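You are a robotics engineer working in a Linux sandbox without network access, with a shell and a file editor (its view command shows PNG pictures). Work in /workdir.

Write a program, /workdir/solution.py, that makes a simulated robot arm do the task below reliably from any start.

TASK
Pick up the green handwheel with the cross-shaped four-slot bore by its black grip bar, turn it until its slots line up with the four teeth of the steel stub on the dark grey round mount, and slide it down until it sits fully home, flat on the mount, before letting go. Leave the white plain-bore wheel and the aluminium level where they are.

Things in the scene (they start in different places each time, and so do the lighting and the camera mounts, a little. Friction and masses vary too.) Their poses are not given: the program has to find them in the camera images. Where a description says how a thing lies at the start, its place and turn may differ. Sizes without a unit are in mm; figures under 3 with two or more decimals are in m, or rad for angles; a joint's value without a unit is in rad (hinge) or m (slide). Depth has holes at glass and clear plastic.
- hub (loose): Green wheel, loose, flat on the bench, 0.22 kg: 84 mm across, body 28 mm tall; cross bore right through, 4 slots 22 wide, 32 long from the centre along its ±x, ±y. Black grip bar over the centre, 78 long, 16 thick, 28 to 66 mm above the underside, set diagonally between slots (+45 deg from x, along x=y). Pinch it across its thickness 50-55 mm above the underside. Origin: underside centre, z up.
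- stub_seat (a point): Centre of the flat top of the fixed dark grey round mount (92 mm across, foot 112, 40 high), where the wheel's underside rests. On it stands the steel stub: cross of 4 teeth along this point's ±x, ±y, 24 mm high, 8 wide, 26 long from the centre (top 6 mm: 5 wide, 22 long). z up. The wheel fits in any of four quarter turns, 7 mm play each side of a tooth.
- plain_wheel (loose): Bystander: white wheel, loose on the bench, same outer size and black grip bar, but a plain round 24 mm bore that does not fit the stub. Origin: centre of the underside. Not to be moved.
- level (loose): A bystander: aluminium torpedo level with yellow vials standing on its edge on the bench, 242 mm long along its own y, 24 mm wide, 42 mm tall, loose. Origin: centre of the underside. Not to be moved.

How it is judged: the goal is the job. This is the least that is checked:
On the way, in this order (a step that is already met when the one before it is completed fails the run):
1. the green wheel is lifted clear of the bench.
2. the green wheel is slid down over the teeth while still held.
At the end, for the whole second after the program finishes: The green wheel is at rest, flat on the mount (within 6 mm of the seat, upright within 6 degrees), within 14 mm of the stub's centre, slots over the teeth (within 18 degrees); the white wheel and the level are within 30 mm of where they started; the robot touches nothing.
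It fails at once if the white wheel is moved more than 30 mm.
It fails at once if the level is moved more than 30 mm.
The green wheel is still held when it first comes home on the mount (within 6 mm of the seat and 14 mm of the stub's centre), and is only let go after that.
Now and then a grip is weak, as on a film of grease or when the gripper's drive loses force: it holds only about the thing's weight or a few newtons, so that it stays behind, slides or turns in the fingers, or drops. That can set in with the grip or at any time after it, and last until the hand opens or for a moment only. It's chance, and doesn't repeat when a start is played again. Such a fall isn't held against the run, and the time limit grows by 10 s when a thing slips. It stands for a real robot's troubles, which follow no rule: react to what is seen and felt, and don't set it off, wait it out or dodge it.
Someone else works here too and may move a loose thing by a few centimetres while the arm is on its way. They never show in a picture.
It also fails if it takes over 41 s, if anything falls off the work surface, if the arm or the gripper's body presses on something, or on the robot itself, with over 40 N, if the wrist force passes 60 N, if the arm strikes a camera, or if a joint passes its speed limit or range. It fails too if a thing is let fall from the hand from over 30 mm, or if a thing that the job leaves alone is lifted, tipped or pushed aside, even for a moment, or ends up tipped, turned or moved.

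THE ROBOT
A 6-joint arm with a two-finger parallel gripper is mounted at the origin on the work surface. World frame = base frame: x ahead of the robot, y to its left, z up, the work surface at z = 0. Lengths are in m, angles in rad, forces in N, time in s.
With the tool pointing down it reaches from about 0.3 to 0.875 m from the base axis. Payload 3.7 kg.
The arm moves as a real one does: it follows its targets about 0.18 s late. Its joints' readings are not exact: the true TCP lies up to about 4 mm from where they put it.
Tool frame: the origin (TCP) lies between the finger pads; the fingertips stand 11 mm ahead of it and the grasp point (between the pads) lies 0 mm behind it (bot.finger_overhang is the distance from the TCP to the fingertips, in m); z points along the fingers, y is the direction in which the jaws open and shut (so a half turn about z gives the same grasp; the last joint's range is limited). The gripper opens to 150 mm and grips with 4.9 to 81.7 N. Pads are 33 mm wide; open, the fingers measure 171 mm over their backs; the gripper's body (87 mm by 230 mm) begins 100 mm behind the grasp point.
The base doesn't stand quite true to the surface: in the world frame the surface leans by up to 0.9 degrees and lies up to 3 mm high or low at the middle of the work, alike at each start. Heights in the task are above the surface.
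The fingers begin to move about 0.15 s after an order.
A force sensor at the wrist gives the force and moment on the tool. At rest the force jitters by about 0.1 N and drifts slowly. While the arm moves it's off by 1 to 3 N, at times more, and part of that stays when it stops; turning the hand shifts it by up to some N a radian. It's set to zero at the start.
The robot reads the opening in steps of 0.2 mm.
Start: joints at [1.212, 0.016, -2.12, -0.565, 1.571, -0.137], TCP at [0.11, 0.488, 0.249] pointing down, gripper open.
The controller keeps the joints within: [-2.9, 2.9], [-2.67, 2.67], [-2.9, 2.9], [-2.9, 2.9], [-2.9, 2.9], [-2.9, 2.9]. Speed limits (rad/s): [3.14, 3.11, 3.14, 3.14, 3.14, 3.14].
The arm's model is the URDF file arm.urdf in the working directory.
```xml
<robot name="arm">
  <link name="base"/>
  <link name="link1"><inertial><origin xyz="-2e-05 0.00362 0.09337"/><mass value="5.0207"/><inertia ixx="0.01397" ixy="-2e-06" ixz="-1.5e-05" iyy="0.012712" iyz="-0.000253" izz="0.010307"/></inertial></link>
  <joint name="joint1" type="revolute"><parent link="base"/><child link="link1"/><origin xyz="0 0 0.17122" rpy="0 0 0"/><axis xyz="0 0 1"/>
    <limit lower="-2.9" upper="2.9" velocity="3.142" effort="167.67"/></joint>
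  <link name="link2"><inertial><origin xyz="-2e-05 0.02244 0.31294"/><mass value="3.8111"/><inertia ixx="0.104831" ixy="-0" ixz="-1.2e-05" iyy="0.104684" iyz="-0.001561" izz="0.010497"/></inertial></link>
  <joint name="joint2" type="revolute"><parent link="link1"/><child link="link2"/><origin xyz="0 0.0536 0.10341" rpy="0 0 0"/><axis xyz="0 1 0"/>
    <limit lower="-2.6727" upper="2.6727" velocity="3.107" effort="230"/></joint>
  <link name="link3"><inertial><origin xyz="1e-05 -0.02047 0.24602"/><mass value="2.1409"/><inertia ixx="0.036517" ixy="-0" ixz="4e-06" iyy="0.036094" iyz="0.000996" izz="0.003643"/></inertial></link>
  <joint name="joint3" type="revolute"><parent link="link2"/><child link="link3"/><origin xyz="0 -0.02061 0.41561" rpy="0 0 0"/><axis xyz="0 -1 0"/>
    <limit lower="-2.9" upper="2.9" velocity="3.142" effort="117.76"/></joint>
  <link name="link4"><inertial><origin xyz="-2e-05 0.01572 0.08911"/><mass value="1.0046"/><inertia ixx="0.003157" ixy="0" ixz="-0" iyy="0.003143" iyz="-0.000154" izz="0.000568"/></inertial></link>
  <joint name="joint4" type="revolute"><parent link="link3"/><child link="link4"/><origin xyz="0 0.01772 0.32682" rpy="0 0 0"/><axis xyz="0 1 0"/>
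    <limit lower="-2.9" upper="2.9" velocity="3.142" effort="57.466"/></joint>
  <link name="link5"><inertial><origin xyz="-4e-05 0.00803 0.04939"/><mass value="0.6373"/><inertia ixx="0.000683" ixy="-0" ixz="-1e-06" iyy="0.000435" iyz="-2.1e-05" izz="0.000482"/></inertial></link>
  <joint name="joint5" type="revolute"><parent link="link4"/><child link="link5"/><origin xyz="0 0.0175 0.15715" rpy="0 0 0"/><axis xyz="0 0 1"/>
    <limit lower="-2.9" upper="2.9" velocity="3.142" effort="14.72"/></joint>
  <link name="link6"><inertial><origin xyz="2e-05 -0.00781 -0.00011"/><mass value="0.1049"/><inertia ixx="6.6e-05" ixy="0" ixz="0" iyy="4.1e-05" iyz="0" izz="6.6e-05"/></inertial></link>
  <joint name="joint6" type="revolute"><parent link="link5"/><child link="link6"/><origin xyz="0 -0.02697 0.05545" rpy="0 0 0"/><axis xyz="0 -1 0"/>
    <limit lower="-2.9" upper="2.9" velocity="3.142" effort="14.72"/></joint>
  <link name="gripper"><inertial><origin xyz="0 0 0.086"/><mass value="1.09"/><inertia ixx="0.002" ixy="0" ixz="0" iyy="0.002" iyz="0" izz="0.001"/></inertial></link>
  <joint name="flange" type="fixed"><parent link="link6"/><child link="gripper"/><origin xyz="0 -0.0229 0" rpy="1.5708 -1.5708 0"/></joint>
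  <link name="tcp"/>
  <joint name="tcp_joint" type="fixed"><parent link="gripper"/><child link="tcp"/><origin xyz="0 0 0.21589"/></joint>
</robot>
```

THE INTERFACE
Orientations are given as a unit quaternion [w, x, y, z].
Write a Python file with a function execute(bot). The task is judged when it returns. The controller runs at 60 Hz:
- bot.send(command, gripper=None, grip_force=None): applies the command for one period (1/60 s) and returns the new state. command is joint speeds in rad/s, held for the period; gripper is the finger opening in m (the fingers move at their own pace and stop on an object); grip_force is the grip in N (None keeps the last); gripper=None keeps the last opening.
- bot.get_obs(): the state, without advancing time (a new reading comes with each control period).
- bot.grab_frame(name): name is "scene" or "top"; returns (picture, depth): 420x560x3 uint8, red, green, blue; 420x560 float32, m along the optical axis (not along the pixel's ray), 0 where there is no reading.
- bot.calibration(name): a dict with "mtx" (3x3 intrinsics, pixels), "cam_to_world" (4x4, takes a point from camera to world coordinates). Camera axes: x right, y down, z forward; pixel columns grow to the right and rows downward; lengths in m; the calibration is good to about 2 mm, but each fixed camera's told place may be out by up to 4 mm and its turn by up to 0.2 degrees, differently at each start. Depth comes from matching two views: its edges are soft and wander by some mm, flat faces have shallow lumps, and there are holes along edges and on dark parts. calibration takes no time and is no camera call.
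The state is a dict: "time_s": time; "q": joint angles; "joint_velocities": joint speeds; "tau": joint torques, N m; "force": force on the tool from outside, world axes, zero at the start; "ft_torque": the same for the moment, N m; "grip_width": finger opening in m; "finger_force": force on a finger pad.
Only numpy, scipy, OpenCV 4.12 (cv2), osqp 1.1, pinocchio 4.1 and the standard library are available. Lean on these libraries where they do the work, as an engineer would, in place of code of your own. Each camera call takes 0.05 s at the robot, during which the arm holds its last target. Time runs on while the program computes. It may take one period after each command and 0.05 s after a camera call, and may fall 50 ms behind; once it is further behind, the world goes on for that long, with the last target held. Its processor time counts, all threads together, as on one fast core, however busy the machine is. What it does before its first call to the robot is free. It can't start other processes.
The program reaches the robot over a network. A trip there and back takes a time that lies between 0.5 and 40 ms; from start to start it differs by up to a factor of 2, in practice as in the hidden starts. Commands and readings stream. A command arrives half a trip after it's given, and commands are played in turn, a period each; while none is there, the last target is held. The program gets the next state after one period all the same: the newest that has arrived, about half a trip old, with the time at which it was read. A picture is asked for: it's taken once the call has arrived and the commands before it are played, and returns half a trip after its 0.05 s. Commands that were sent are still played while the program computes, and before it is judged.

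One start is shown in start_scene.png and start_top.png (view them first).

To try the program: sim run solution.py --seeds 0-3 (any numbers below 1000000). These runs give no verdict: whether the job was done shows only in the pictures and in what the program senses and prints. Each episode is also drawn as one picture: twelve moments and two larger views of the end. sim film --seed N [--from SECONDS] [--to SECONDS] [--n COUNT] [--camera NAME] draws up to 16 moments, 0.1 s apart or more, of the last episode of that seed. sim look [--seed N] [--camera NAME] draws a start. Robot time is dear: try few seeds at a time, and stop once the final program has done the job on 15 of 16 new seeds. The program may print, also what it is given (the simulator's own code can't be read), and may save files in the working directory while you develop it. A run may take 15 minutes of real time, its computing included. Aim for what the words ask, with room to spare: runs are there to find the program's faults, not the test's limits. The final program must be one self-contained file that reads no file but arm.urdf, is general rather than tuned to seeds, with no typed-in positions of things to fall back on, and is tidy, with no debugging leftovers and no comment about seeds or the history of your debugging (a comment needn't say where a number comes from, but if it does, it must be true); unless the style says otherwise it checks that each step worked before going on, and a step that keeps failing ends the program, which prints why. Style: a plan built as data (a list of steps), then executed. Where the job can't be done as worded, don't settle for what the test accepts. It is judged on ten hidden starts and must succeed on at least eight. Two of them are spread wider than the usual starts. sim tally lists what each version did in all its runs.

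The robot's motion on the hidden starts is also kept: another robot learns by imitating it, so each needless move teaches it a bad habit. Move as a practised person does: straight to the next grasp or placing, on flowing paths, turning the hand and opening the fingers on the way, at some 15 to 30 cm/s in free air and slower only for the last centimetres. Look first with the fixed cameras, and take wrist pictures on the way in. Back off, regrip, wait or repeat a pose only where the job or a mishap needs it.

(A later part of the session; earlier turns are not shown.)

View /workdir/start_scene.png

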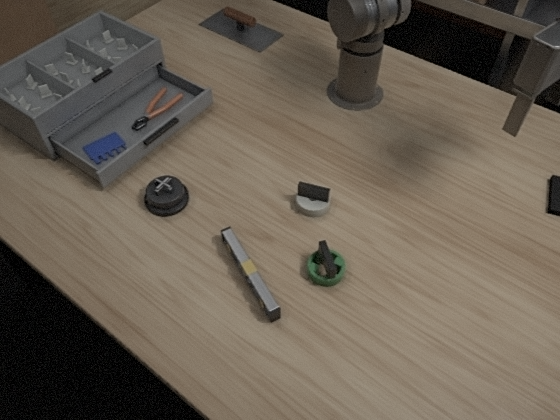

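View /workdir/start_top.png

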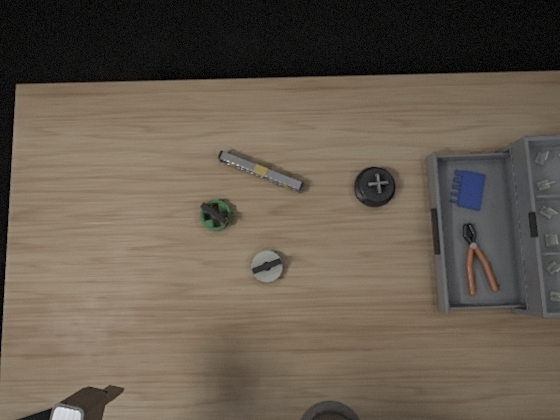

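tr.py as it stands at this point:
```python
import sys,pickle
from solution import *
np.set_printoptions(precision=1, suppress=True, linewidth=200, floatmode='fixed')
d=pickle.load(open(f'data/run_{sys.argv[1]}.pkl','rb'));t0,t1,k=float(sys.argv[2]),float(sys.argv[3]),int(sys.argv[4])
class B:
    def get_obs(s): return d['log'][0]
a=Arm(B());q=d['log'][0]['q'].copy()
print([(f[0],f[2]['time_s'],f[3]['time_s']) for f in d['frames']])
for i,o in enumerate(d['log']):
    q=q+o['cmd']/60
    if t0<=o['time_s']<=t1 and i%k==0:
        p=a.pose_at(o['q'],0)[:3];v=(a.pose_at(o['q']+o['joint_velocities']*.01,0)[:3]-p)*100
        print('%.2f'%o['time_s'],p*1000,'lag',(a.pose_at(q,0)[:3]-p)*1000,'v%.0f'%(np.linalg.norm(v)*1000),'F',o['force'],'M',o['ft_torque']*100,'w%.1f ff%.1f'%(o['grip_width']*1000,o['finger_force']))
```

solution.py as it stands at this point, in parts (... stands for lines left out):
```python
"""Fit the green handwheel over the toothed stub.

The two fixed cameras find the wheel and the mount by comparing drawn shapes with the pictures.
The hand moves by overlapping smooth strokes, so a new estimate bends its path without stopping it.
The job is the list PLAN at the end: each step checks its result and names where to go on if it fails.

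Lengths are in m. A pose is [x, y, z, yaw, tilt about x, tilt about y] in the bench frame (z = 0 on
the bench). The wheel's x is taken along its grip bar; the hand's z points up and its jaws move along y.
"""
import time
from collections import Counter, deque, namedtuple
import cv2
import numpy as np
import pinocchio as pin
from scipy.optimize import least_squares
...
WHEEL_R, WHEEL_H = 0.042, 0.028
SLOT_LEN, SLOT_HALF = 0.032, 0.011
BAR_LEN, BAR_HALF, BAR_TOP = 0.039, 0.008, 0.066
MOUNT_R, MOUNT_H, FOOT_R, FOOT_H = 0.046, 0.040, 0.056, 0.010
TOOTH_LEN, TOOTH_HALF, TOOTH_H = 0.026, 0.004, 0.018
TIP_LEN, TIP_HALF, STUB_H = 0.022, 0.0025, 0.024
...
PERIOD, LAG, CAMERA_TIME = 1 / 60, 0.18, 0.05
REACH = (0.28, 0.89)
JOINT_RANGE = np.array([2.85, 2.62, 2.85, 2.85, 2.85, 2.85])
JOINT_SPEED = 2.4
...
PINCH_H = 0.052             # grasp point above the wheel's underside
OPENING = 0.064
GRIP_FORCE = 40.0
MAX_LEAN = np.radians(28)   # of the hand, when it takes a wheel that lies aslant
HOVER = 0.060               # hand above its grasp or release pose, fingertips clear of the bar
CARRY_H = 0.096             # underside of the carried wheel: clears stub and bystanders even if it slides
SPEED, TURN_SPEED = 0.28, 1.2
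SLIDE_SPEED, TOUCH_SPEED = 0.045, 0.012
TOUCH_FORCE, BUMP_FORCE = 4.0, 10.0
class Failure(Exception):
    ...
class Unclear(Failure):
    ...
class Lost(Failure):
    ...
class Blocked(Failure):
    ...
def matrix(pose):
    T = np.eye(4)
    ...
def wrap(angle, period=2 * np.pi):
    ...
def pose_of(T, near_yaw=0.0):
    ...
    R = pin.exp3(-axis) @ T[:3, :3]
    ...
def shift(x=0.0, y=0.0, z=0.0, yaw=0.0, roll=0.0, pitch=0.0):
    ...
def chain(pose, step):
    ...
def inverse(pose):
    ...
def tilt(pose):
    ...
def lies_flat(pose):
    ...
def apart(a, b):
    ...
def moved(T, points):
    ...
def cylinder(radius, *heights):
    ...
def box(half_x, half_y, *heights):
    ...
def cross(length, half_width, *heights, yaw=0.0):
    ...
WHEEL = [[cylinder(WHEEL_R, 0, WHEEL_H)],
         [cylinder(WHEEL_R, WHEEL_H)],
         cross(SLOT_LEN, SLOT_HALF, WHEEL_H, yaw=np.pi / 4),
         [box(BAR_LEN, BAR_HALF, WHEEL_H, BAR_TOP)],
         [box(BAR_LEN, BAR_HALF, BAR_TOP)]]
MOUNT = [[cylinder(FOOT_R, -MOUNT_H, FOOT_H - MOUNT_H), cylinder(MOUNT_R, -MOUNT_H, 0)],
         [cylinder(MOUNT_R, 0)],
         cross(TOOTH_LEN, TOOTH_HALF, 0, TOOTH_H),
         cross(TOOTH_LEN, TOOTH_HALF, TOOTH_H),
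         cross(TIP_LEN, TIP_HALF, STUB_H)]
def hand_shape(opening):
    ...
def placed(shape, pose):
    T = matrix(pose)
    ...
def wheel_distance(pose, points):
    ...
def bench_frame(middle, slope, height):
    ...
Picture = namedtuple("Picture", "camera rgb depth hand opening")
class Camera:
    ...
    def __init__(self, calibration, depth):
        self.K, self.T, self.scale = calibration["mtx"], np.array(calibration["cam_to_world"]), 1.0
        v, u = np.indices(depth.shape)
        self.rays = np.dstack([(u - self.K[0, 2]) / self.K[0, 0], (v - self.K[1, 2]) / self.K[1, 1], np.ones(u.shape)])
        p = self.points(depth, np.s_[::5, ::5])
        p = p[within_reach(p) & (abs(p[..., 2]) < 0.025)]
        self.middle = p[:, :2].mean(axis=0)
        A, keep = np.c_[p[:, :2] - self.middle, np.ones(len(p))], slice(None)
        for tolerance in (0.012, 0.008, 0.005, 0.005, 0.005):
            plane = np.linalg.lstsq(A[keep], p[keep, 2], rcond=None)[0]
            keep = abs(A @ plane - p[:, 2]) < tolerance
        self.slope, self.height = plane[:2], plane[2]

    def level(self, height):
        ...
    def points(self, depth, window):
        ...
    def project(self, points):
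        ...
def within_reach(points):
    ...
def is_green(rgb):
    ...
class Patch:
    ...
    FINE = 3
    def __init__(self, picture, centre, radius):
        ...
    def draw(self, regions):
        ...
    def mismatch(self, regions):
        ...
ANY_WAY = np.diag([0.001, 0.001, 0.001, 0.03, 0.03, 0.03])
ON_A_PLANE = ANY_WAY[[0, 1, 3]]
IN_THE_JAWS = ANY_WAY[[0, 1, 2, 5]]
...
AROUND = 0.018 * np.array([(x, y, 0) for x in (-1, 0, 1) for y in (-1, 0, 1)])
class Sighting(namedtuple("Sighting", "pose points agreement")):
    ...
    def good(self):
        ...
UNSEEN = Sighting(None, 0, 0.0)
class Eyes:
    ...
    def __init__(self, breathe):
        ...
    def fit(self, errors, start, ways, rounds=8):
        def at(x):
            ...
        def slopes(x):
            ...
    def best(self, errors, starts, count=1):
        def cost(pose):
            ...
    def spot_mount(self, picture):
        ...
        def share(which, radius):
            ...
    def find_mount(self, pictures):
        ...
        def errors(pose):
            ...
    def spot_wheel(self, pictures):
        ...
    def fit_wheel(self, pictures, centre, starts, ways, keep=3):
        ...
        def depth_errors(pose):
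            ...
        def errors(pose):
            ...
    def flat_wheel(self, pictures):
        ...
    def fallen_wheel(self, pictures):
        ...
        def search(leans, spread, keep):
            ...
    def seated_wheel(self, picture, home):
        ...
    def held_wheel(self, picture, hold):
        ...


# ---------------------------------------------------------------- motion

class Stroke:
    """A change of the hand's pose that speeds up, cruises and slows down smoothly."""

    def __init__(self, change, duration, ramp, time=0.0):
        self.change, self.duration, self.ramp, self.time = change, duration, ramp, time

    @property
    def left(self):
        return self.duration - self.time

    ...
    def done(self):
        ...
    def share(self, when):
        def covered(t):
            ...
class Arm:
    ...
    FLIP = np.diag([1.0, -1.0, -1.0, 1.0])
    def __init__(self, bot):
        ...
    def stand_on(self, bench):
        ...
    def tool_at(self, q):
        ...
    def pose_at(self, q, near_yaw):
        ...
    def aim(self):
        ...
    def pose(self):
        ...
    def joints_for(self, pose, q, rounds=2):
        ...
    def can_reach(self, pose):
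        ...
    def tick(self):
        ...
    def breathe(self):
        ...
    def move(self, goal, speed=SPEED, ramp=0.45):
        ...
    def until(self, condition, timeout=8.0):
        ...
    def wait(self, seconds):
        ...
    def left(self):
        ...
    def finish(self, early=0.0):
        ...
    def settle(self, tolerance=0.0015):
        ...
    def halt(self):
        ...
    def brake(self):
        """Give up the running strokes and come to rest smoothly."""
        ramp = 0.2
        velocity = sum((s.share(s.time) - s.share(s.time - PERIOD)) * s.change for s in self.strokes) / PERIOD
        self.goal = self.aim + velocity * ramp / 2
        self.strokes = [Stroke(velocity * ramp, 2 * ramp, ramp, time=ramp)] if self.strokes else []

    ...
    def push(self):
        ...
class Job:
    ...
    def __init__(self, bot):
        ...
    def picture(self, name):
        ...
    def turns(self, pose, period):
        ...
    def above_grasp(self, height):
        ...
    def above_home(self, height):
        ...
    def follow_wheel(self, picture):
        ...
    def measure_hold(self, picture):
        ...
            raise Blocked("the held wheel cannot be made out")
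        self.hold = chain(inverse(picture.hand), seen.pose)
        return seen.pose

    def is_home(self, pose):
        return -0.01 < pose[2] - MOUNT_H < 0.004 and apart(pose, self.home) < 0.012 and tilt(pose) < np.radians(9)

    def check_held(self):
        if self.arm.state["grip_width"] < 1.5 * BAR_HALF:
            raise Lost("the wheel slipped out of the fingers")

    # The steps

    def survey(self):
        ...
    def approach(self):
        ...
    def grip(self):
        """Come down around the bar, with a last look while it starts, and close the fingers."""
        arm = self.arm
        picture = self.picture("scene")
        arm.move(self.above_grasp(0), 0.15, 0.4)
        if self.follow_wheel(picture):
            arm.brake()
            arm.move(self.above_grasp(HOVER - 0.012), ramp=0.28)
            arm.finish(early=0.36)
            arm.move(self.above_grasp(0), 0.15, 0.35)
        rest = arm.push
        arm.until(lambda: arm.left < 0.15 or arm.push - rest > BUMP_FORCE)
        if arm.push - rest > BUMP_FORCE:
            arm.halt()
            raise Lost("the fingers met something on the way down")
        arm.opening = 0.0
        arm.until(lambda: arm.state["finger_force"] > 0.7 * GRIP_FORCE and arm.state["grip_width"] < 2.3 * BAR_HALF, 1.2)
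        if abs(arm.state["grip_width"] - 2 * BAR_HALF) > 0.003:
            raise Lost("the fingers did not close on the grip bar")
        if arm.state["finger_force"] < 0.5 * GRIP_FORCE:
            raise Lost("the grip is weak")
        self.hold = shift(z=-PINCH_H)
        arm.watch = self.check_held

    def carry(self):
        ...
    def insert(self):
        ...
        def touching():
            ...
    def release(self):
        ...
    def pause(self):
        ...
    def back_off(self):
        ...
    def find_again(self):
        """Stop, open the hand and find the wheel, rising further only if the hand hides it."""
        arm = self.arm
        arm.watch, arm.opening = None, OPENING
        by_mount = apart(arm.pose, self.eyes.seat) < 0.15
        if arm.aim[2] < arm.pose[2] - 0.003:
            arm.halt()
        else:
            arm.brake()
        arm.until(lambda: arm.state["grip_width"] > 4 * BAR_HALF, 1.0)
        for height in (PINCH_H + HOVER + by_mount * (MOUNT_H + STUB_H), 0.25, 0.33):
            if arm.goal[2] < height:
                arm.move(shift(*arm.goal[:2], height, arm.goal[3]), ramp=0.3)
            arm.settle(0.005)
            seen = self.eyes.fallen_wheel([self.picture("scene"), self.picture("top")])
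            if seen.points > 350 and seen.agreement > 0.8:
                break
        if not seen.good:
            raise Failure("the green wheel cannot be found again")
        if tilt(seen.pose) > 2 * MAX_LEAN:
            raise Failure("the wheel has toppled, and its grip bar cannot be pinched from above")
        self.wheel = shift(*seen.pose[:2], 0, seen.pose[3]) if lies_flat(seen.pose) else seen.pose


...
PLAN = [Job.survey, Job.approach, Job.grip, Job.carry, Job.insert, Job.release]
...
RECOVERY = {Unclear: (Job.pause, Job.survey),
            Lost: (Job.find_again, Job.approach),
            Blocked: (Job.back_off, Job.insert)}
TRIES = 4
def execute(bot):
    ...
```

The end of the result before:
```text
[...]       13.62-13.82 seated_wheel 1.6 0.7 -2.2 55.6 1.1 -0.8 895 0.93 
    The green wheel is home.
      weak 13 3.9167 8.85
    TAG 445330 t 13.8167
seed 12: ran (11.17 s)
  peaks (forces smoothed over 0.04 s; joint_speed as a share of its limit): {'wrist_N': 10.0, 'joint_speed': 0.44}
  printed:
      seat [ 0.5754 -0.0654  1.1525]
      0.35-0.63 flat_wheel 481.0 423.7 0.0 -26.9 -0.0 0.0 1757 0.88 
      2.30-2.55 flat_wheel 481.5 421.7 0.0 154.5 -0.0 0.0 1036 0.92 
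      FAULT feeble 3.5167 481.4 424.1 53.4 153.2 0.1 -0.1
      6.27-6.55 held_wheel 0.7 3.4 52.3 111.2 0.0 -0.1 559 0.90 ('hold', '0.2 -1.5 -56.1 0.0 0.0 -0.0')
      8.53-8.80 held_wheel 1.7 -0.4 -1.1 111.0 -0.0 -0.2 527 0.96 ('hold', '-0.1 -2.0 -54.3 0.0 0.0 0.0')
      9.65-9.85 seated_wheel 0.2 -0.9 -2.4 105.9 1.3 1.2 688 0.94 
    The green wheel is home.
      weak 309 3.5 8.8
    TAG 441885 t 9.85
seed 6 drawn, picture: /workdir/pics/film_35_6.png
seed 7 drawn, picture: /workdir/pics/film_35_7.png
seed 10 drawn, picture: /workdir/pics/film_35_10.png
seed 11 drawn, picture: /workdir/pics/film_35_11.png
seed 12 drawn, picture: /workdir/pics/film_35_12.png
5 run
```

```bash
cd /workdir; sim film --seed 10 --from 4.5 --to 5.7 --n 12; python3 tr.py 418956 3.4 8.6 12; python3 tr.py 418956 7.9 8.5 1 | cut -c1-120
```

View /workdir/pics/film_35_10.png

```text
picture: /workdir/pics/part_0_10.png
[('top', 0.0, 0.0583), ('scene', 0.0583, 0.125), ('scene', 2.2583, 2.3167), ('scene', 6.8333, 6.9), ('scene', 8.1, 8.1667), ('scene', 8.8667, 8.9333), ('scene', 10.8667, 10.9333), ('scene', 11.9833, 12.05)]
3.40 [525.4 427.8  55.1] lag [-0.5 -0.3 -1.5] v3 F [ 0.4 -3.1  0.3] M [-19.2  -5.5  -2.2] w23.0 ff0.3
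3.60 [525.5 427.8  55.0] lag [-0.6 -0.4  2.7] v2 F [-1.2 -2.8  3.0] M [-32.3  26.2  -3.3] w15.8 ff40.0
3.80 [523.1 426.2  60.0] lag [ 2.2  1.0 28.7] v101 F [-0.1 -2.1 -3.8] M [-10.5   0.7  -1.6] w16.0 ff23.5
4.00 [525.0 427.0  93.5] lag [ 1.1 -2.5 34.6] v196 F [ 1.3 -2.2 -2.0] M [-4.5 -3.0 -1.0] w16.0 ff23.5
4.20 [527.0 420.7 131.0] lag [  2.1 -25.7  17.7] v180 F [-0.7 -3.0 -1.5] M [ 2.5  4.1 -0.8] w16.0 ff23.5
4.40 [530.6 387.0 148.1] lag [  3.4 -46.0   1.0] v248 F [ 1.1 -3.3 -1.6] M [-0.2  1.2 -0.2] w16.0 ff23.5
4.60 [534.8 333.7 148.6] lag [  4.3 -48.5   0.1] v276 F [-0.8 -1.3 -2.1] M [-6.0 -2.7 -0.8] w16.0 ff23.5
4.80 [540.0 278.2 148.5] lag [  4.3 -48.8  -0.2] v279 F [-1.2 -1.2 -0.2] M [-5.8 -2.2 -0.2] w16.0 ff23.5
5.00 [545.1 222.6 148.2] lag [  4.4 -48.9  -0.2] v279 F [ 0.8 -1.2  0.0] M [-5.5 -2.6 -1.4] w16.0 ff23.5
5.20 [550.2 166.9 147.8] lag [  4.4 -49.0  -0.2] v279 F [ 0.6 -2.8 -2.0] M [-6.0 -1.9 -0.9] w16.0 ff23.5
5.40 [555.3 111.3 147.5] lag [  4.4 -49.1  -0.2] v279 F [ 0.9 -2.7 -3.1] M [-6.2 -2.2 -0.4] w16.0 ff23.5
5.60 [560.4  55.9 147.1] lag [  3.9 -43.8  -0.2] v271 F [ 0.9 -2.2 -4.5] M [-9.0 -2.2 -0.7] w16.0 ff23.5
5.80 [563.9  11.0 147.5] lag [  2.2 -18.1  -0.7] v158 F [-1.3 -3.2 -1.6] M [-19.5  -1.2  -0.5] w16.0 ff23.5
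6.00 [565.9  -4.9 147.5] lag [ 0.2 -2.7 -0.7] v23 F [ 0.3 -2.6 -1.8] M [-10.6  -1.8  -0.5] w16.0 ff23.5
6.20 [566.2  -6.5 147.2] lag [-0.1 -1.1 -0.4] v4 F [ 0.2 -1.1 -1.6] M [-5.1 -0.8 -1.0] w16.0 ff23.5
6.40 [566.3  -6.7 147.2] lag [-0.1 -0.9 -0.4] v0 F [ 1.0 -1.6 -2.0] M [-3.9 -1.2 -0.5] w16.0 ff23.5
6.60 [566.3  -6.7 147.2] lag [-0.1 -0.8 -0.4] v0 F [ 0.7 -1.8 -1.1] M [-2.0 -1.6 -0.1] w16.0 ff23.5
6.80 [566.3  -6.7 147.2] lag [-0.1 -0.8 -0.4] v1 F [-0.2 -1.3 -1.2] M [-2.3 -0.9  0.7] w16.0 ff23.5
7.07 [566.3  -7.1 147.2] lag [-0.2 -0.5 -1.6] v3 F [-0.3 -0.4 -1.5] M [-2.3 -0.8 -0.2] w16.0 ff23.5
7.27 [567.0  -7.6 145.2] lag [-0.0 -0.2 -5.5] v22 F [ 0.5 -0.2 -0.9] M [-1.0 -2.3  0.1] w16.0 ff23.5
7.47 [567.6  -7.9 139.4] lag [ 1.0 -0.3 -5.5] v29 F [ 0.3 -0.5 -1.8] M [-0.6 -0.5  0.0] w16.0 ff23.5
7.67 [568.8  -8.3 132.8] lag [-0.3  0.1 -7.9] v42 F [ 0.4  0.6 -2.0] M [-0.5 -1.8  0.0] w16.0 ff23.5
7.87 [568.6  -8.2 123.9] lag [-0.2  0.1 -8.0] v44 F [ 0.8  0.3 -1.0] M [-1.1 -1.1 -0.1] w16.0 ff23.5
8.07 [568.7  -8.2 115.2] lag [-0.5  0.1 -8.3] v39 F [-1.1  0.3  2.7] M [ 9.6 28.0  0.0] w16.0 ff23.5
8.33 [571.8  -8.8 113.9] lag [-3.5  0.7  0.0] v22 F [ 2.9 -0.4  7.8] M [  1.2 -49.6  -1.4] w15.8 ff40.0
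8.53 [568.8  -8.4 113.9] lag [-0.3  0.2  6.7] v19 F [ 0.7 -0.6  0.9] M [ -3.9 -20.0  -0.1] w15.8 ff40.0
[('top', 0.0, 0.0583), ('scene', 0.0583, 0.125), ('scene', 2.2583, 2.3167), ('scene', 6.8333, 6.9), ('scene', 8.1, 8.166
7.90 [568.6  -8.2 122.4] lag [-0.2  0.1 -8.0] v45 F [ 0.1 -0.1 -1.7] M [-1.7 -0.3 -0.1] w16.0 ff23.5
7.92 [568.6  -8.2 121.7] lag [-0.2  0.1 -8.0] v44 F [-0.1 -0.2 -1.5] M [-1.4 -0.1  0.9] w16.0 ff23.5
7.93 [568.6  -8.2 120.9] lag [-0.2  0.1 -8.0] v43 F [ 0.0 -0.2 -2.2] M [-1.5 -0.2  0.1] w16.0 ff23.5
7.95 [568.6  -8.2 120.2] lag [-0.3  0.1 -8.0] v44 F [-0.1 -0.2 -1.4] M [-0.8 -0.7 -0.3] w16.0 ff23.5
7.97 [568.6  -8.2 119.4] lag [-0.3  0.1 -8.0] v45 F [ 0.0 -0.6 -0.7] M [-1.2 -0.4 -0.0] w16.0 ff23.5
7.98 [568.6  -8.2 118.7] lag [-0.3  0.1 -8.0] v44 F [-0.1 -0.6 -0.9] M [-1.3 -0.9 -0.9] w16.0 ff23.5
8.00 [568.6  -8.2 118.0] lag [-0.3  0.1 -8.1] v44 F [-0.1 -0.7 -0.8] M [-2.2 -0.5  0.5] w16.0 ff23.5
8.02 [568.6  -8.2 117.2] lag [-0.3  0.1 -8.1] v44 F [ 0.0 -0.7 -0.9] M [-1.6 -1.4 -0.7] w16.0 ff23.5
8.03 [568.6  -8.2 116.5] lag [-0.3  0.1 -8.1] v44 F [ 0.1 -1.0 -1.5] M [-1.3 -1.4 -0.0] w16.0 ff23.5
8.05 [568.6  -8.2 115.8] lag [-0.3  0.1 -8.1] v39 F [-0.6 -0.4  2.1] M [ 1.5 14.1  0.6] w16.0 ff23.5
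8.07 [568.7  -8.2 115.2] lag [-0.5  0.1 -8.3] v39 F [-1.1  0.3  2.7] M [ 9.6 28.0  0.0] w16.0 ff23.5
8.08 [568.8  -8.3 114.5] lag [-0.6  0.2 -8.4] v37 F [-1.1  0.4  2.2] M [ 9.6 28.7 -0.1] w16.0 ff23.5
8.10 [569.0  -8.3 113.9] lag [-0.7  0.2 -8.5] v38 F [-1.1  0.6  2.5] M [12.2 26.6  0.5] w16.0 ff23.5
8.18 [571.9  -8.8 113.6] lag [-3.5  0.6  0.3] v31 F [-7.3  0.8 29.6] M [ 20.3 255.2  -5.0] w16.0 ff40.2
8.20 [572.3  -8.8 113.6] lag [-4.0  0.7  0.4] v26 F [-7.6  0.6 31.9] M [ 18.0 277.2  -4.3] w16.0 ff40.3
8.22 [572.7  -8.9 113.6] lag [-4.3  0.8  0.4] v15 F [-7.0  0.5 34.0] M [ 21.6 282.4  -4.2] w16.0 ff40.4
8.23 [572.9  -8.9 113.6] lag [-4.5  0.8  0.4] v6 F [-2.1 -0.5 29.4] M [  3.7 156.5  -2.8] w16.0 ff40.2
8.25 [572.9  -9.0 113.6] lag [-4.6  0.8  0.3] v4 F [-2.2 -1.4 25.0] M [ -9.9 122.7  -0.5] w16.0 ff40.2
8.27 [572.9  -9.0 113.7] lag [-4.5  0.8  0.2] v8 F [-0.1 -1.5 20.0] M [-13.0  67.0  -0.0] w16.0 ff40.1
8.28 [572.8  -9.0 113.8] lag [-4.4  0.8  0.1] v11 F [ 3.1 -2.1 15.2] M [-27.2 -37.1   1.7] w15.8 ff40.0
8.30 [572.5  -8.9 113.9] lag [-4.2  0.8  0.1] v20 F [ 3.5 -1.6 10.6] M [-14.7 -65.1   0.0] w16.0 ff40.0
8.32 [572.2  -8.9 113.9] lag [-3.8  0.7  0.0] v21 F [ 2.6 -0.4  8.3] M [  2.7 -56.4  -0.6] w15.8 ff40.0
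8.33 [571.8  -8.8 113.9] lag [-3.5  0.7  0.0] v22 F [ 2.9 -0.4  7.8] M [  1.2 -49.6  -1.4] w15.8 ff40.0
8.35 [571.5  -8.8 113.9] lag [-3.1  0.6  0.1] v21 F [ 3.3 -1.1  6.1] M [ -8.1 -43.6  -0.7] w15.8 ff40.0
8.37 [571.2  -8.7 113.9] lag [-2.8  0.6  0.1] v20 F [ 2.6 -1.0  4.6] M [ -7.0 -36.1  -0.8] w15.8 ff40.0
8.38 [570.8  -8.7 113.9] lag [-2.5  0.5  0.2] v18 F [ 1.8 -0.5  4.0] M [ -3.3 -29.7  -1.0] w15.8 ff40.0
8.40 [570.6  -8.7 113.9] lag [-2.2  0.5  0.4] v15 F [ 1.1 -0.4  3.4] M [ -3.4 -26.1  -0.1] w15.8 ff40.0
8.42 [570.3  -8.6 113.9] lag [-2.0  0.5  0.7] v13 F [1.1 0.1 3.0] M [ -3.7 -22.4  -0.4] w15.8 ff40.0
8.43 [570.1  -8.6 113.9] lag [-1.8  0.4  1.1] v12 F [ 0.8 -0.3  2.7] M [ -3.7 -22.2  -0.1] w15.8 ff40.0
8.45 [570.0  -8.6 113.9] lag [-1.6  0.4  1.7] v12 F [ 1.4 -0.3  2.4] M [ -4.0 -22.7  -0.4] w15.8 ff40.0
8.47 [569.8  -8.5 113.9] lag [-1.4  0.4  2.4] v12 F [ 1.4 -0.2  2.5] M [ -3.5 -22.4  -0.0] w15.8 ff40.0
8.48 [569.6  -8.5 113.9] lag [-1.1  0.4  3.3] v13 F [ 1.3 -0.4  2.2] M [ -4.0 -22.5   0.4] w15.8 ff40.0
8.50 [569.3  -8.5 113.9] lag [-0.9  0.3  4.3] v14 F [ 1.3 -0.6  2.0] M [ -4.2 -27.0   0.4] w15.8 ff40.0
```

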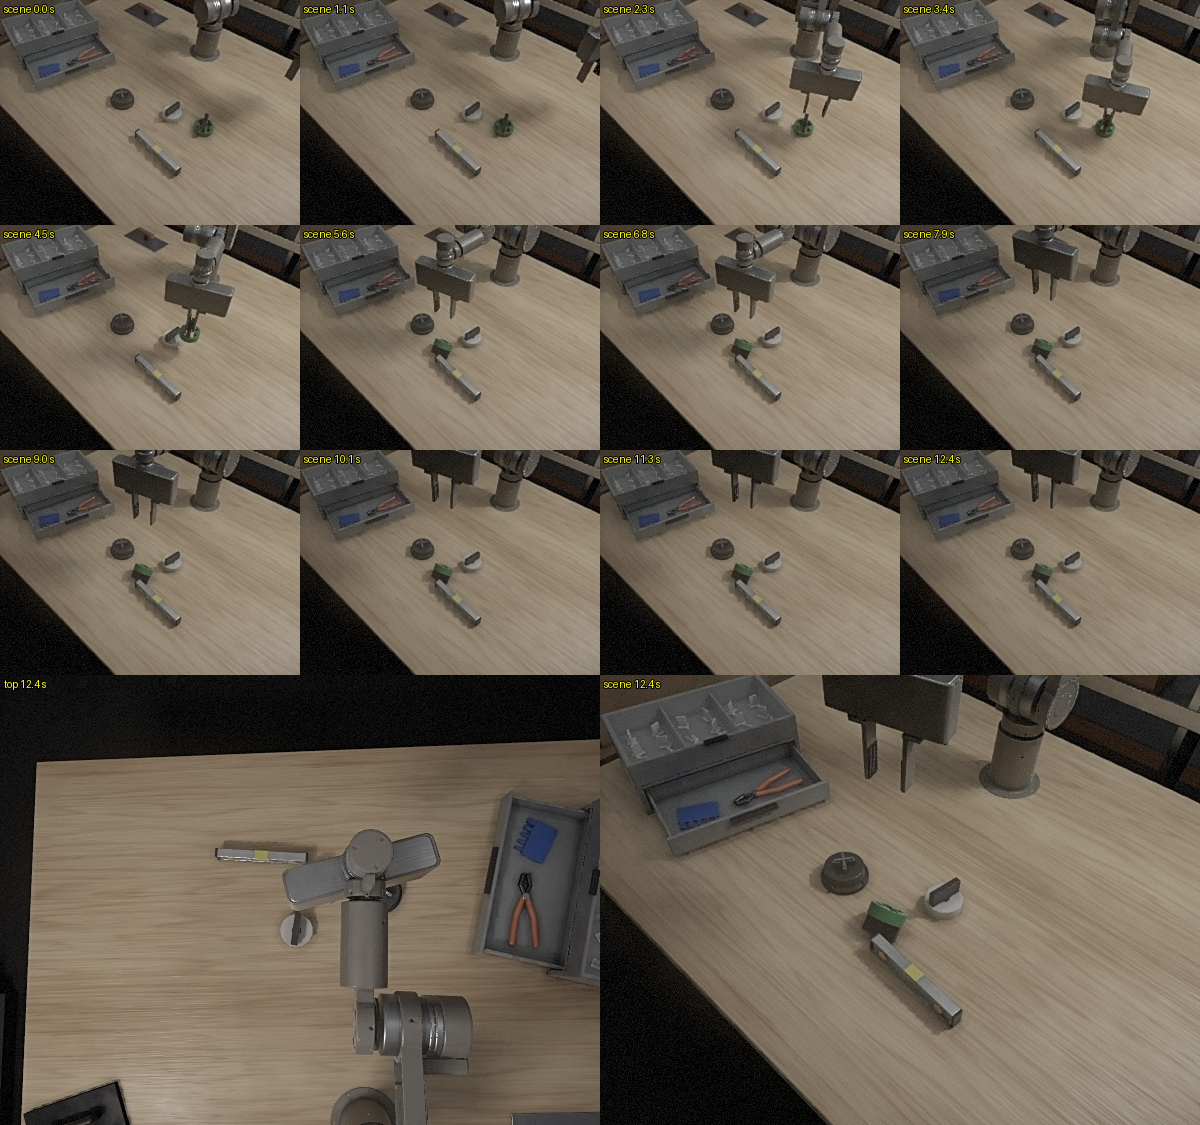

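```bash
cd /workdir; python3 - <<'E'
s=open('solution.py').read()
s=s.replace('raise Failure("the green wheel cannot be found again")','raise Failure("the green wheel is out of sight or has toppled")')
s=s.replace('''        arm.until(lambda: arm.state["finger_force"] > 0.7 * GRIP_FORCE and arm.state["grip_width"] < 2.3 * BAR_HALF, 1.2)
        if abs(arm.state["grip_width"] - 2 * BAR_HALF) > 0.003:
''','''        arm.until(lambda: self.on_bar() and arm.state["finger_force"] > 0.7 * GRIP_FORCE, 1.2)
        if not self.on_bar():
''').replace('''    def check_held(self):''','''    def on_bar(self):
        return abs(self.arm.state["grip_width"] - 2 * BAR_HALF) < 0.0025

    def check_held(self):''')
s=s.replace('''        self.rays = np.dstack([(u - self.K[0, 2]) / self.K[0, 0], (v - self.K[1, 2]) / self.K[1, 1], np.ones(u.shape)])''','''        self.rays = np.dstack([u, v, np.ones(u.shape)]) @ np.linalg.inv(self.K).T''')
s=s.replace("The job is the list PLAN at the end: each step checks its result and names where to go on if it fails.","The job is the list PLAN at the end; the steps check their results, and RECOVERY says what to do\nwhen a check fails.")
s=s.replace("    def __init__(self, change, duration, ramp, time=0.0):\n        self.change, self.duration, self.ramp, self.time = change, duration, ramp, time","    def __init__(self, change, duration, ramp, start=0.0):\n        self.change, self.duration, self.ramp, self.time = change, duration, ramp, start").replace("ramp, time=ramp)","ramp, start=ramp)")
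open('solution.py','w').write(s)
E
awk 'length>120' solution.py; sed -n '/^class Stroke/,$p' solution.py
```

```text
class Stroke:
    """A change of the hand's pose that speeds up, cruises and slows down smoothly."""

    def __init__(self, change, duration, ramp, start=0.0):
        self.change, self.duration, self.ramp, self.time = change, duration, ramp, start

    @property
    def left(self):
        return self.duration - self.time

    @property
    def done(self):
        return self.share(self.time)

    def share(self, when):
        def covered(t):
            rising = np.clip(t, 0, self.ramp)
            return rising / 2 - np.sin(np.pi * rising / self.ramp) * self.ramp / (2 * np.pi) + max(t - self.ramp, 0)
        cruise = self.duration - self.ramp
        return (covered(when) - covered(when - cruise)) / cruise


class Arm:
    """Moves the hand along the sum of its running strokes."""
    FLIP = np.diag([1.0, -1.0, -1.0, 1.0])

    def __init__(self, bot):
        self.model = pin.buildModelFromUrdf("arm.urdf")
        self.data, self.tcp = self.model.createData(), self.model.getFrameId("tcp")
        self.bot, self.state = bot, bot.get_obs()
        self.q = np.array(self.state["q"])
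        self.opening, self.strokes, self.watch = None, [], None
        self.pushes = deque([self.state["force"][2]], maxlen=3)
        self.clock = time.process_time()
        self.stand_on(np.eye(4))

    def stand_on(self, bench):
        self.bench = bench
        self.goal = self.pose_at(self.q, 0.0)

    def tool_at(self, q):
        pin.framesForwardKinematics(self.model, self.data, np.asarray(q))
        return self.data.oMf[self.tcp].copy()

    def pose_at(self, q, near_yaw):
        return pose_of(np.linalg.inv(self.bench) @ self.tool_at(q).homogeneous @ self.FLIP, near_yaw)

    @property
    def aim(self):
        """The pose the arm is being told to take now."""
        return self.goal - sum((1 - s.done) * s.change for s in self.strokes)

    @property
    def pose(self):
        return self.pose_at(self.state["q"], self.aim[3])

    def joints_for(self, pose, q, rounds=2):
        target = pin.SE3(self.bench @ matrix(pose) @ self.FLIP)
        for _ in range(rounds):
            J = pin.computeFrameJacobian(self.model, self.data, q, self.tcp)
            error = pin.log6(self.tool_at(q).actInv(target)).vector
            q = q + np.linalg.solve(J.T @ J + 1e-5 * np.eye(6), J.T @ error)
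        return q

    def can_reach(self, pose):
        q = self.q
        for waypoint in np.linspace(self.aim, pose, 12):
            q = self.joints_for(waypoint, q)
        return np.all(abs(q) < JOINT_RANGE) and np.allclose(self.pose_at(q, pose[3]), pose, atol=0.002)

    def tick(self):
        for stroke in self.strokes:
            stroke.time = min(stroke.time + PERIOD, stroke.duration)
        self.strokes = [stroke for stroke in self.strokes if stroke.left > 0]
        speed = (np.clip(self.joints_for(self.aim, self.q), -JOINT_RANGE, JOINT_RANGE) - self.q) / PERIOD
        speed /= max(1.0, abs(speed).max() / JOINT_SPEED)
        self.q = self.q + speed * PERIOD
        self.state = self.bot.send(speed, gripper=self.opening, grip_force=GRIP_FORCE)
        self.pushes.append(self.state["force"][2])
        self.clock = time.process_time()
        if self.watch:
            self.watch()

    def breathe(self):
        """Send the next command if the period is nearly used up."""
        if time.process_time() - self.clock > 0.7 * PERIOD:
            self.tick()

    def move(self, goal, speed=SPEED, ramp=0.45):
        """Add the stroke that makes `goal` the end of the motion."""
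        change = goal - self.goal
        cruise = max(np.linalg.norm(change[:3]) / speed, np.linalg.norm(change[3:]) / TURN_SPEED, ramp)
        self.goal = np.array(goal)
        self.strokes.append(Stroke(change, cruise + ramp, ramp))
        return self.strokes[-1]

    def until(self, condition, timeout=8.0):
        for _ in range(round(timeout / PERIOD)):
            if condition():
                return True
            self.tick()
        return False

    def wait(self, seconds):
        self.until(lambda: False, seconds)

    @property
    def left(self):
        """The time until the running strokes end."""
        return max((stroke.left for stroke in self.strokes), default=0.0)

    def finish(self, early=0.0):
        self.until(lambda: self.left <= early)

    def settle(self, tolerance=0.0015):
        self.finish()
        self.until(lambda: np.linalg.norm((self.pose - self.goal)[:3]) < tolerance, 2 * LAG)

    def halt(self):
        """Stop a slow descent at the height the hand has reached."""
        self.goal, self.strokes = np.r_[self.aim[:2], self.pose[2], self.aim[3:]], []

    def brake(self):
        """Give up the running strokes and come to rest smoothly."""
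        ramp = 0.2
        velocity = sum((s.share(s.time) - s.share(s.time - PERIOD)) * s.change for s in self.strokes) / PERIOD
        self.goal = self.aim + velocity * ramp / 2
        self.strokes = [Stroke(velocity * ramp, 2 * ramp, ramp, start=ramp)] if self.strokes else []

    @property
    def push(self):
        """The upward force on the tool, over the last few readings."""
        return np.mean(self.pushes)


# ---------------------------------------------------------------- the job

class Job:
    """The steps of the plan, and what is known between them."""

    def __init__(self, bot):
        self.bot, self.arm = bot, Arm(bot)
        self.eyes = Eyes(self.arm.breathe)
        self.cameras = {}
        self.wheel = None       # the loose wheel's pose
        self.hold = None        # the held wheel's pose in the hand
        self.home = None        # the pose the wheel is to end in

    def picture(self, name):
        arm = self.arm
        rgb, depth = self.bot.grab_frame(name)
        arm.state, arm.clock = self.bot.get_obs(), time.process_time()
        if name not in self.cameras:
            self.cameras[name] = Camera(self.bot.calibration(name), depth)
        hand = arm.pose_at(arm.state["q"] - CAMERA_TIME * arm.state["joint_velocities"], arm.aim[3])
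        return Picture(self.cameras[name], rgb, depth, hand, arm.state["grip_width"])

    def turns(self, pose, period):
        """The reachable turns of a hand pose by multiples of `period`, the least turning first."""
        now = self.arm.goal
        swing = np.arctan2(pose[1], pose[0]) - np.arctan2(now[1], now[0])
        easiest = now[3] + swing / 4
        yaws = easiest + wrap(pose[3] - easiest, period) + period * np.arange(-2, 3)
        for yaw in sorted(yaws, key=lambda a: abs(a - easiest)):
            if self.arm.can_reach(pose + shift(yaw=yaw - pose[3])):
                yield yaw
        raise Failure("the place to go to is out of reach")

    def above_grasp(self, height):
        """The hand's pose at some height above its grasp of the loose wheel."""
        grasp = chain(self.wheel, shift(z=PINCH_H))
        grasp[4:] *= MAX_LEAN / max(tilt(grasp), MAX_LEAN)
        return chain(grasp, shift(z=height))

    def above_home(self, height):
        """The hand's pose that has the held wheel at some height above its home."""
        return chain(self.home + shift(z=height), inverse(self.hold))

    def follow_wheel(self, picture):
        """Take note if the wheel has been moved on the bench; tell whether it has."""
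        if not lies_flat(self.wheel):
            return False
        seen = self.eyes.flat_wheel([picture])
        if not seen.good:
            return False
        turn = wrap(seen.pose[3] - self.wheel[3], np.pi)
        if apart(seen.pose, self.wheel) < 0.005 and abs(turn) < np.radians(7):
            return False
        self.wheel = shift(*seen.pose[:3], self.wheel[3] + turn)
        return True

    def measure_hold(self, picture):
        """Update where the wheel sits in the hand, and return its pose."""
        seen = self.eyes.held_wheel(picture, self.hold)
        if not seen.good:
            raise Blocked("the held wheel cannot be made out")
        self.hold = chain(inverse(picture.hand), seen.pose)
        return seen.pose

    def is_home(self, pose):
        return -0.01 < pose[2] - MOUNT_H < 0.004 and apart(pose, self.home) < 0.012 and tilt(pose) < np.radians(9)

    def on_bar(self):
        return abs(self.arm.state["grip_width"] - 2 * BAR_HALF) < 0.0025

    def check_held(self):
        if self.arm.state["grip_width"] < 1.5 * BAR_HALF:
            raise Lost("the wheel slipped out of the fingers")

    # The steps

    def survey(self):
        """Find the bench, the mount and the wheel with both cameras."""
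        self.cameras = {}
        pictures = [self.picture("top"), self.picture("scene")]
        cameras = self.cameras.values()
        # The depth's scale is less certain than the bench's height, so the measured height is discounted.
        height = 0.3 * np.mean([camera.height for camera in cameras])
        for camera in cameras:
            camera.level(height)
        self.arm.stand_on(bench_frame(np.mean([camera.middle for camera in cameras], axis=0),
                                      np.mean([camera.slope for camera in cameras], axis=0), height))
        self.eyes.find_mount(pictures)
        seen = self.eyes.flat_wheel(pictures)
        if not seen.good:
            raise Unclear("the green wheel is not in sight")
        self.wheel = seen.pose

    def approach(self):
        """Go to above the grip bar, turning the hand and setting the fingers on the way."""
        arm = self.arm
        arm.opening = OPENING
        self.wheel[3] = next(self.turns(self.above_grasp(0), np.pi))
        arm.move(self.above_grasp(HOVER))
        arm.finish(early=0.22)

    def grip(self):
        """Come down around the bar, with a last look while it starts, and close the fingers."""
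        arm = self.arm
        picture = self.picture("scene")
        arm.move(self.above_grasp(0), 0.15, 0.4)
        if self.follow_wheel(picture):
            arm.brake()
            arm.move(self.above_grasp(HOVER - 0.012), ramp=0.28)
            arm.finish(early=0.36)
            arm.move(self.above_grasp(0), 0.15, 0.35)
        rest = arm.push
        arm.until(lambda: arm.left < 0.15 or arm.push - rest > BUMP_FORCE)
        if arm.push - rest > BUMP_FORCE:
            arm.halt()
            raise Lost("the fingers met something on the way down")
        arm.opening = 0.0
        arm.until(lambda: self.on_bar() and arm.state["finger_force"] > 0.7 * GRIP_FORCE, 1.2)
        if not self.on_bar():
            raise Lost("the fingers did not close on the grip bar")
        if arm.state["finger_force"] < 0.5 * GRIP_FORCE:
            raise Lost("the grip is weak")
        self.hold = shift(z=-PINCH_H)
        arm.watch = self.check_held

    def carry(self):
        """Lift the wheel and take it over the stub, turning its slots to the teeth on the way."""
        arm, seat = self.arm, self.eyes.seat
        lift = arm.move(arm.goal + shift(z=max(CARRY_H + PINCH_H - arm.goal[2], 0.02)), 0.2, 0.35)
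        # The bar lies diagonally between the slots. Of the quarter turns that fit, those are passed over
        # in which the gripper's body would hide the wheel from the scene camera.
        sight = self.cameras["scene"].T[:2, 3] - seat[:2]
        yaws = self.turns(seat + shift(z=PINCH_H, yaw=np.pi / 4), np.pi / 2)
        yaw = next(a for a in yaws if abs(wrap(a - np.arctan2(sight[1], sight[0]), np.pi)) < np.radians(65))
        self.home = shift(*seat[:3], yaw)
        arm.until(lambda: lift.done > 0.5)
        arm.move(self.above_home(CARRY_H - MOUNT_H))
        arm.finish()

    def insert(self):
        """Line the wheel up by sight, slide it down until it touches, and see that it is home."""
        arm = self.arm
        arm.settle(0.004)
        rest = arm.push
        for _ in range(3):
            picture = self.picture("scene")
            planned = self.above_home(0.004)
            arm.move(planned, SLIDE_SPEED, 0.35)
            self.measure_hold(picture)
            change = self.above_home(0.004) - planned
            if np.linalg.norm(change[:3]) < 0.011 and tilt(change) < np.radians(6):
                break
            arm.brake()
            arm.move(self.above_home(STUB_H + 0.018), 0.1, 0.3)
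            arm.settle()
            rest = arm.push
        else:
            raise Blocked("the wheel keeps shifting in the fingers")

        def touching():
            return arm.push - rest > TOUCH_FORCE

        arm.move(self.above_home(0.004), ramp=0.22)
        arm.until(lambda: arm.left < 0.3 or touching())
        if not touching():
            arm.move(self.above_home(-0.008), TOUCH_SPEED, 0.3)
            arm.until(touching, arm.left + LAG)
        arm.halt()
        if not self.is_home(self.measure_hold(self.picture("scene"))):
            raise Blocked("the wheel stopped short of its seat")

    def release(self):
        """Let go, draw back and see that the wheel stayed home."""
        arm = self.arm
        arm.watch, arm.opening = None, OPENING
        if not arm.until(lambda: arm.state["grip_width"] > 3 * BAR_HALF, 2.0):
            raise Failure("the fingers do not open")
        arm.move(arm.goal + shift(z=HOVER), 0.2, 0.3)
        arm.finish()
        seen = self.eyes.seated_wheel(self.picture("scene"), self.home)
        if not (seen.good and self.is_home(seen.pose)):
            raise Lost("the wheel did not stay on its seat")

    # The remedies

    def pause(self):
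        self.arm.wait(0.1)

    def back_off(self):
        """Draw the held wheel back above the teeth."""
        arm = self.arm
        arm.halt()
        arm.move(arm.goal + shift(z=max(self.above_home(STUB_H + 0.018)[2] - arm.goal[2], 0)), 0.1, 0.25)
        arm.finish()

    def find_again(self):
        """Stop, open the hand and find the wheel, rising further only if the hand hides it."""
        arm = self.arm
        arm.watch, arm.opening = None, OPENING
        by_mount = apart(arm.pose, self.eyes.seat) < 0.15
        if arm.aim[2] < arm.pose[2] - 0.003:
            arm.halt()
        else:
            arm.brake()
        arm.until(lambda: arm.state["grip_width"] > 4 * BAR_HALF, 1.0)
        for height in (PINCH_H + HOVER + by_mount * (MOUNT_H + STUB_H), 0.25, 0.33):
            if arm.goal[2] < height:
                arm.move(shift(*arm.goal[:2], height, arm.goal[3]), ramp=0.3)
            arm.settle(0.005)
            seen = self.eyes.fallen_wheel([self.picture("scene"), self.picture("top")])
            if seen.points > 350 and seen.agreement > 0.8:
                break
        if not seen.good:
            raise Failure("the green wheel is out of sight or has toppled")
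        if tilt(seen.pose) > 2 * MAX_LEAN:
            raise Failure("the wheel has toppled, and its grip bar cannot be pinched from above")
        self.wheel = shift(*seen.pose[:2], 0, seen.pose[3]) if lies_flat(seen.pose) else seen.pose


# ---------------------------------------------------------------- the plan

PLAN = [Job.survey, Job.approach, Job.grip, Job.carry, Job.insert, Job.release]

# For each kind of failure: the remedy, and the step to go on from.
RECOVERY = {Unclear: (Job.pause, Job.survey),
            Lost: (Job.find_again, Job.approach),
            Blocked: (Job.back_off, Job.insert)}
TRIES = 4


def execute(bot):
    job, failures = Job(bot), Counter()
    steps = list(PLAN)
    while steps:
        step = steps.pop(0)
        try:
            step(job)
        except Failure as failure:
            failures[step] += 1
            print(f"{job.arm.state['time_s']:.1f} s, {step.__name__}: {failure}")
            if type(failure) not in RECOVERY or failures[step] >= TRIES:
                job.arm.watch = None
                job.arm.brake()
                job.arm.finish()
                print("Stopped: the job is not done.")
                return
            remedy, resume = RECOVERY[type(failure)]
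            steps = [remedy] + PLAN[PLAN.index(resume):]
    print("The green wheel is home.")
```

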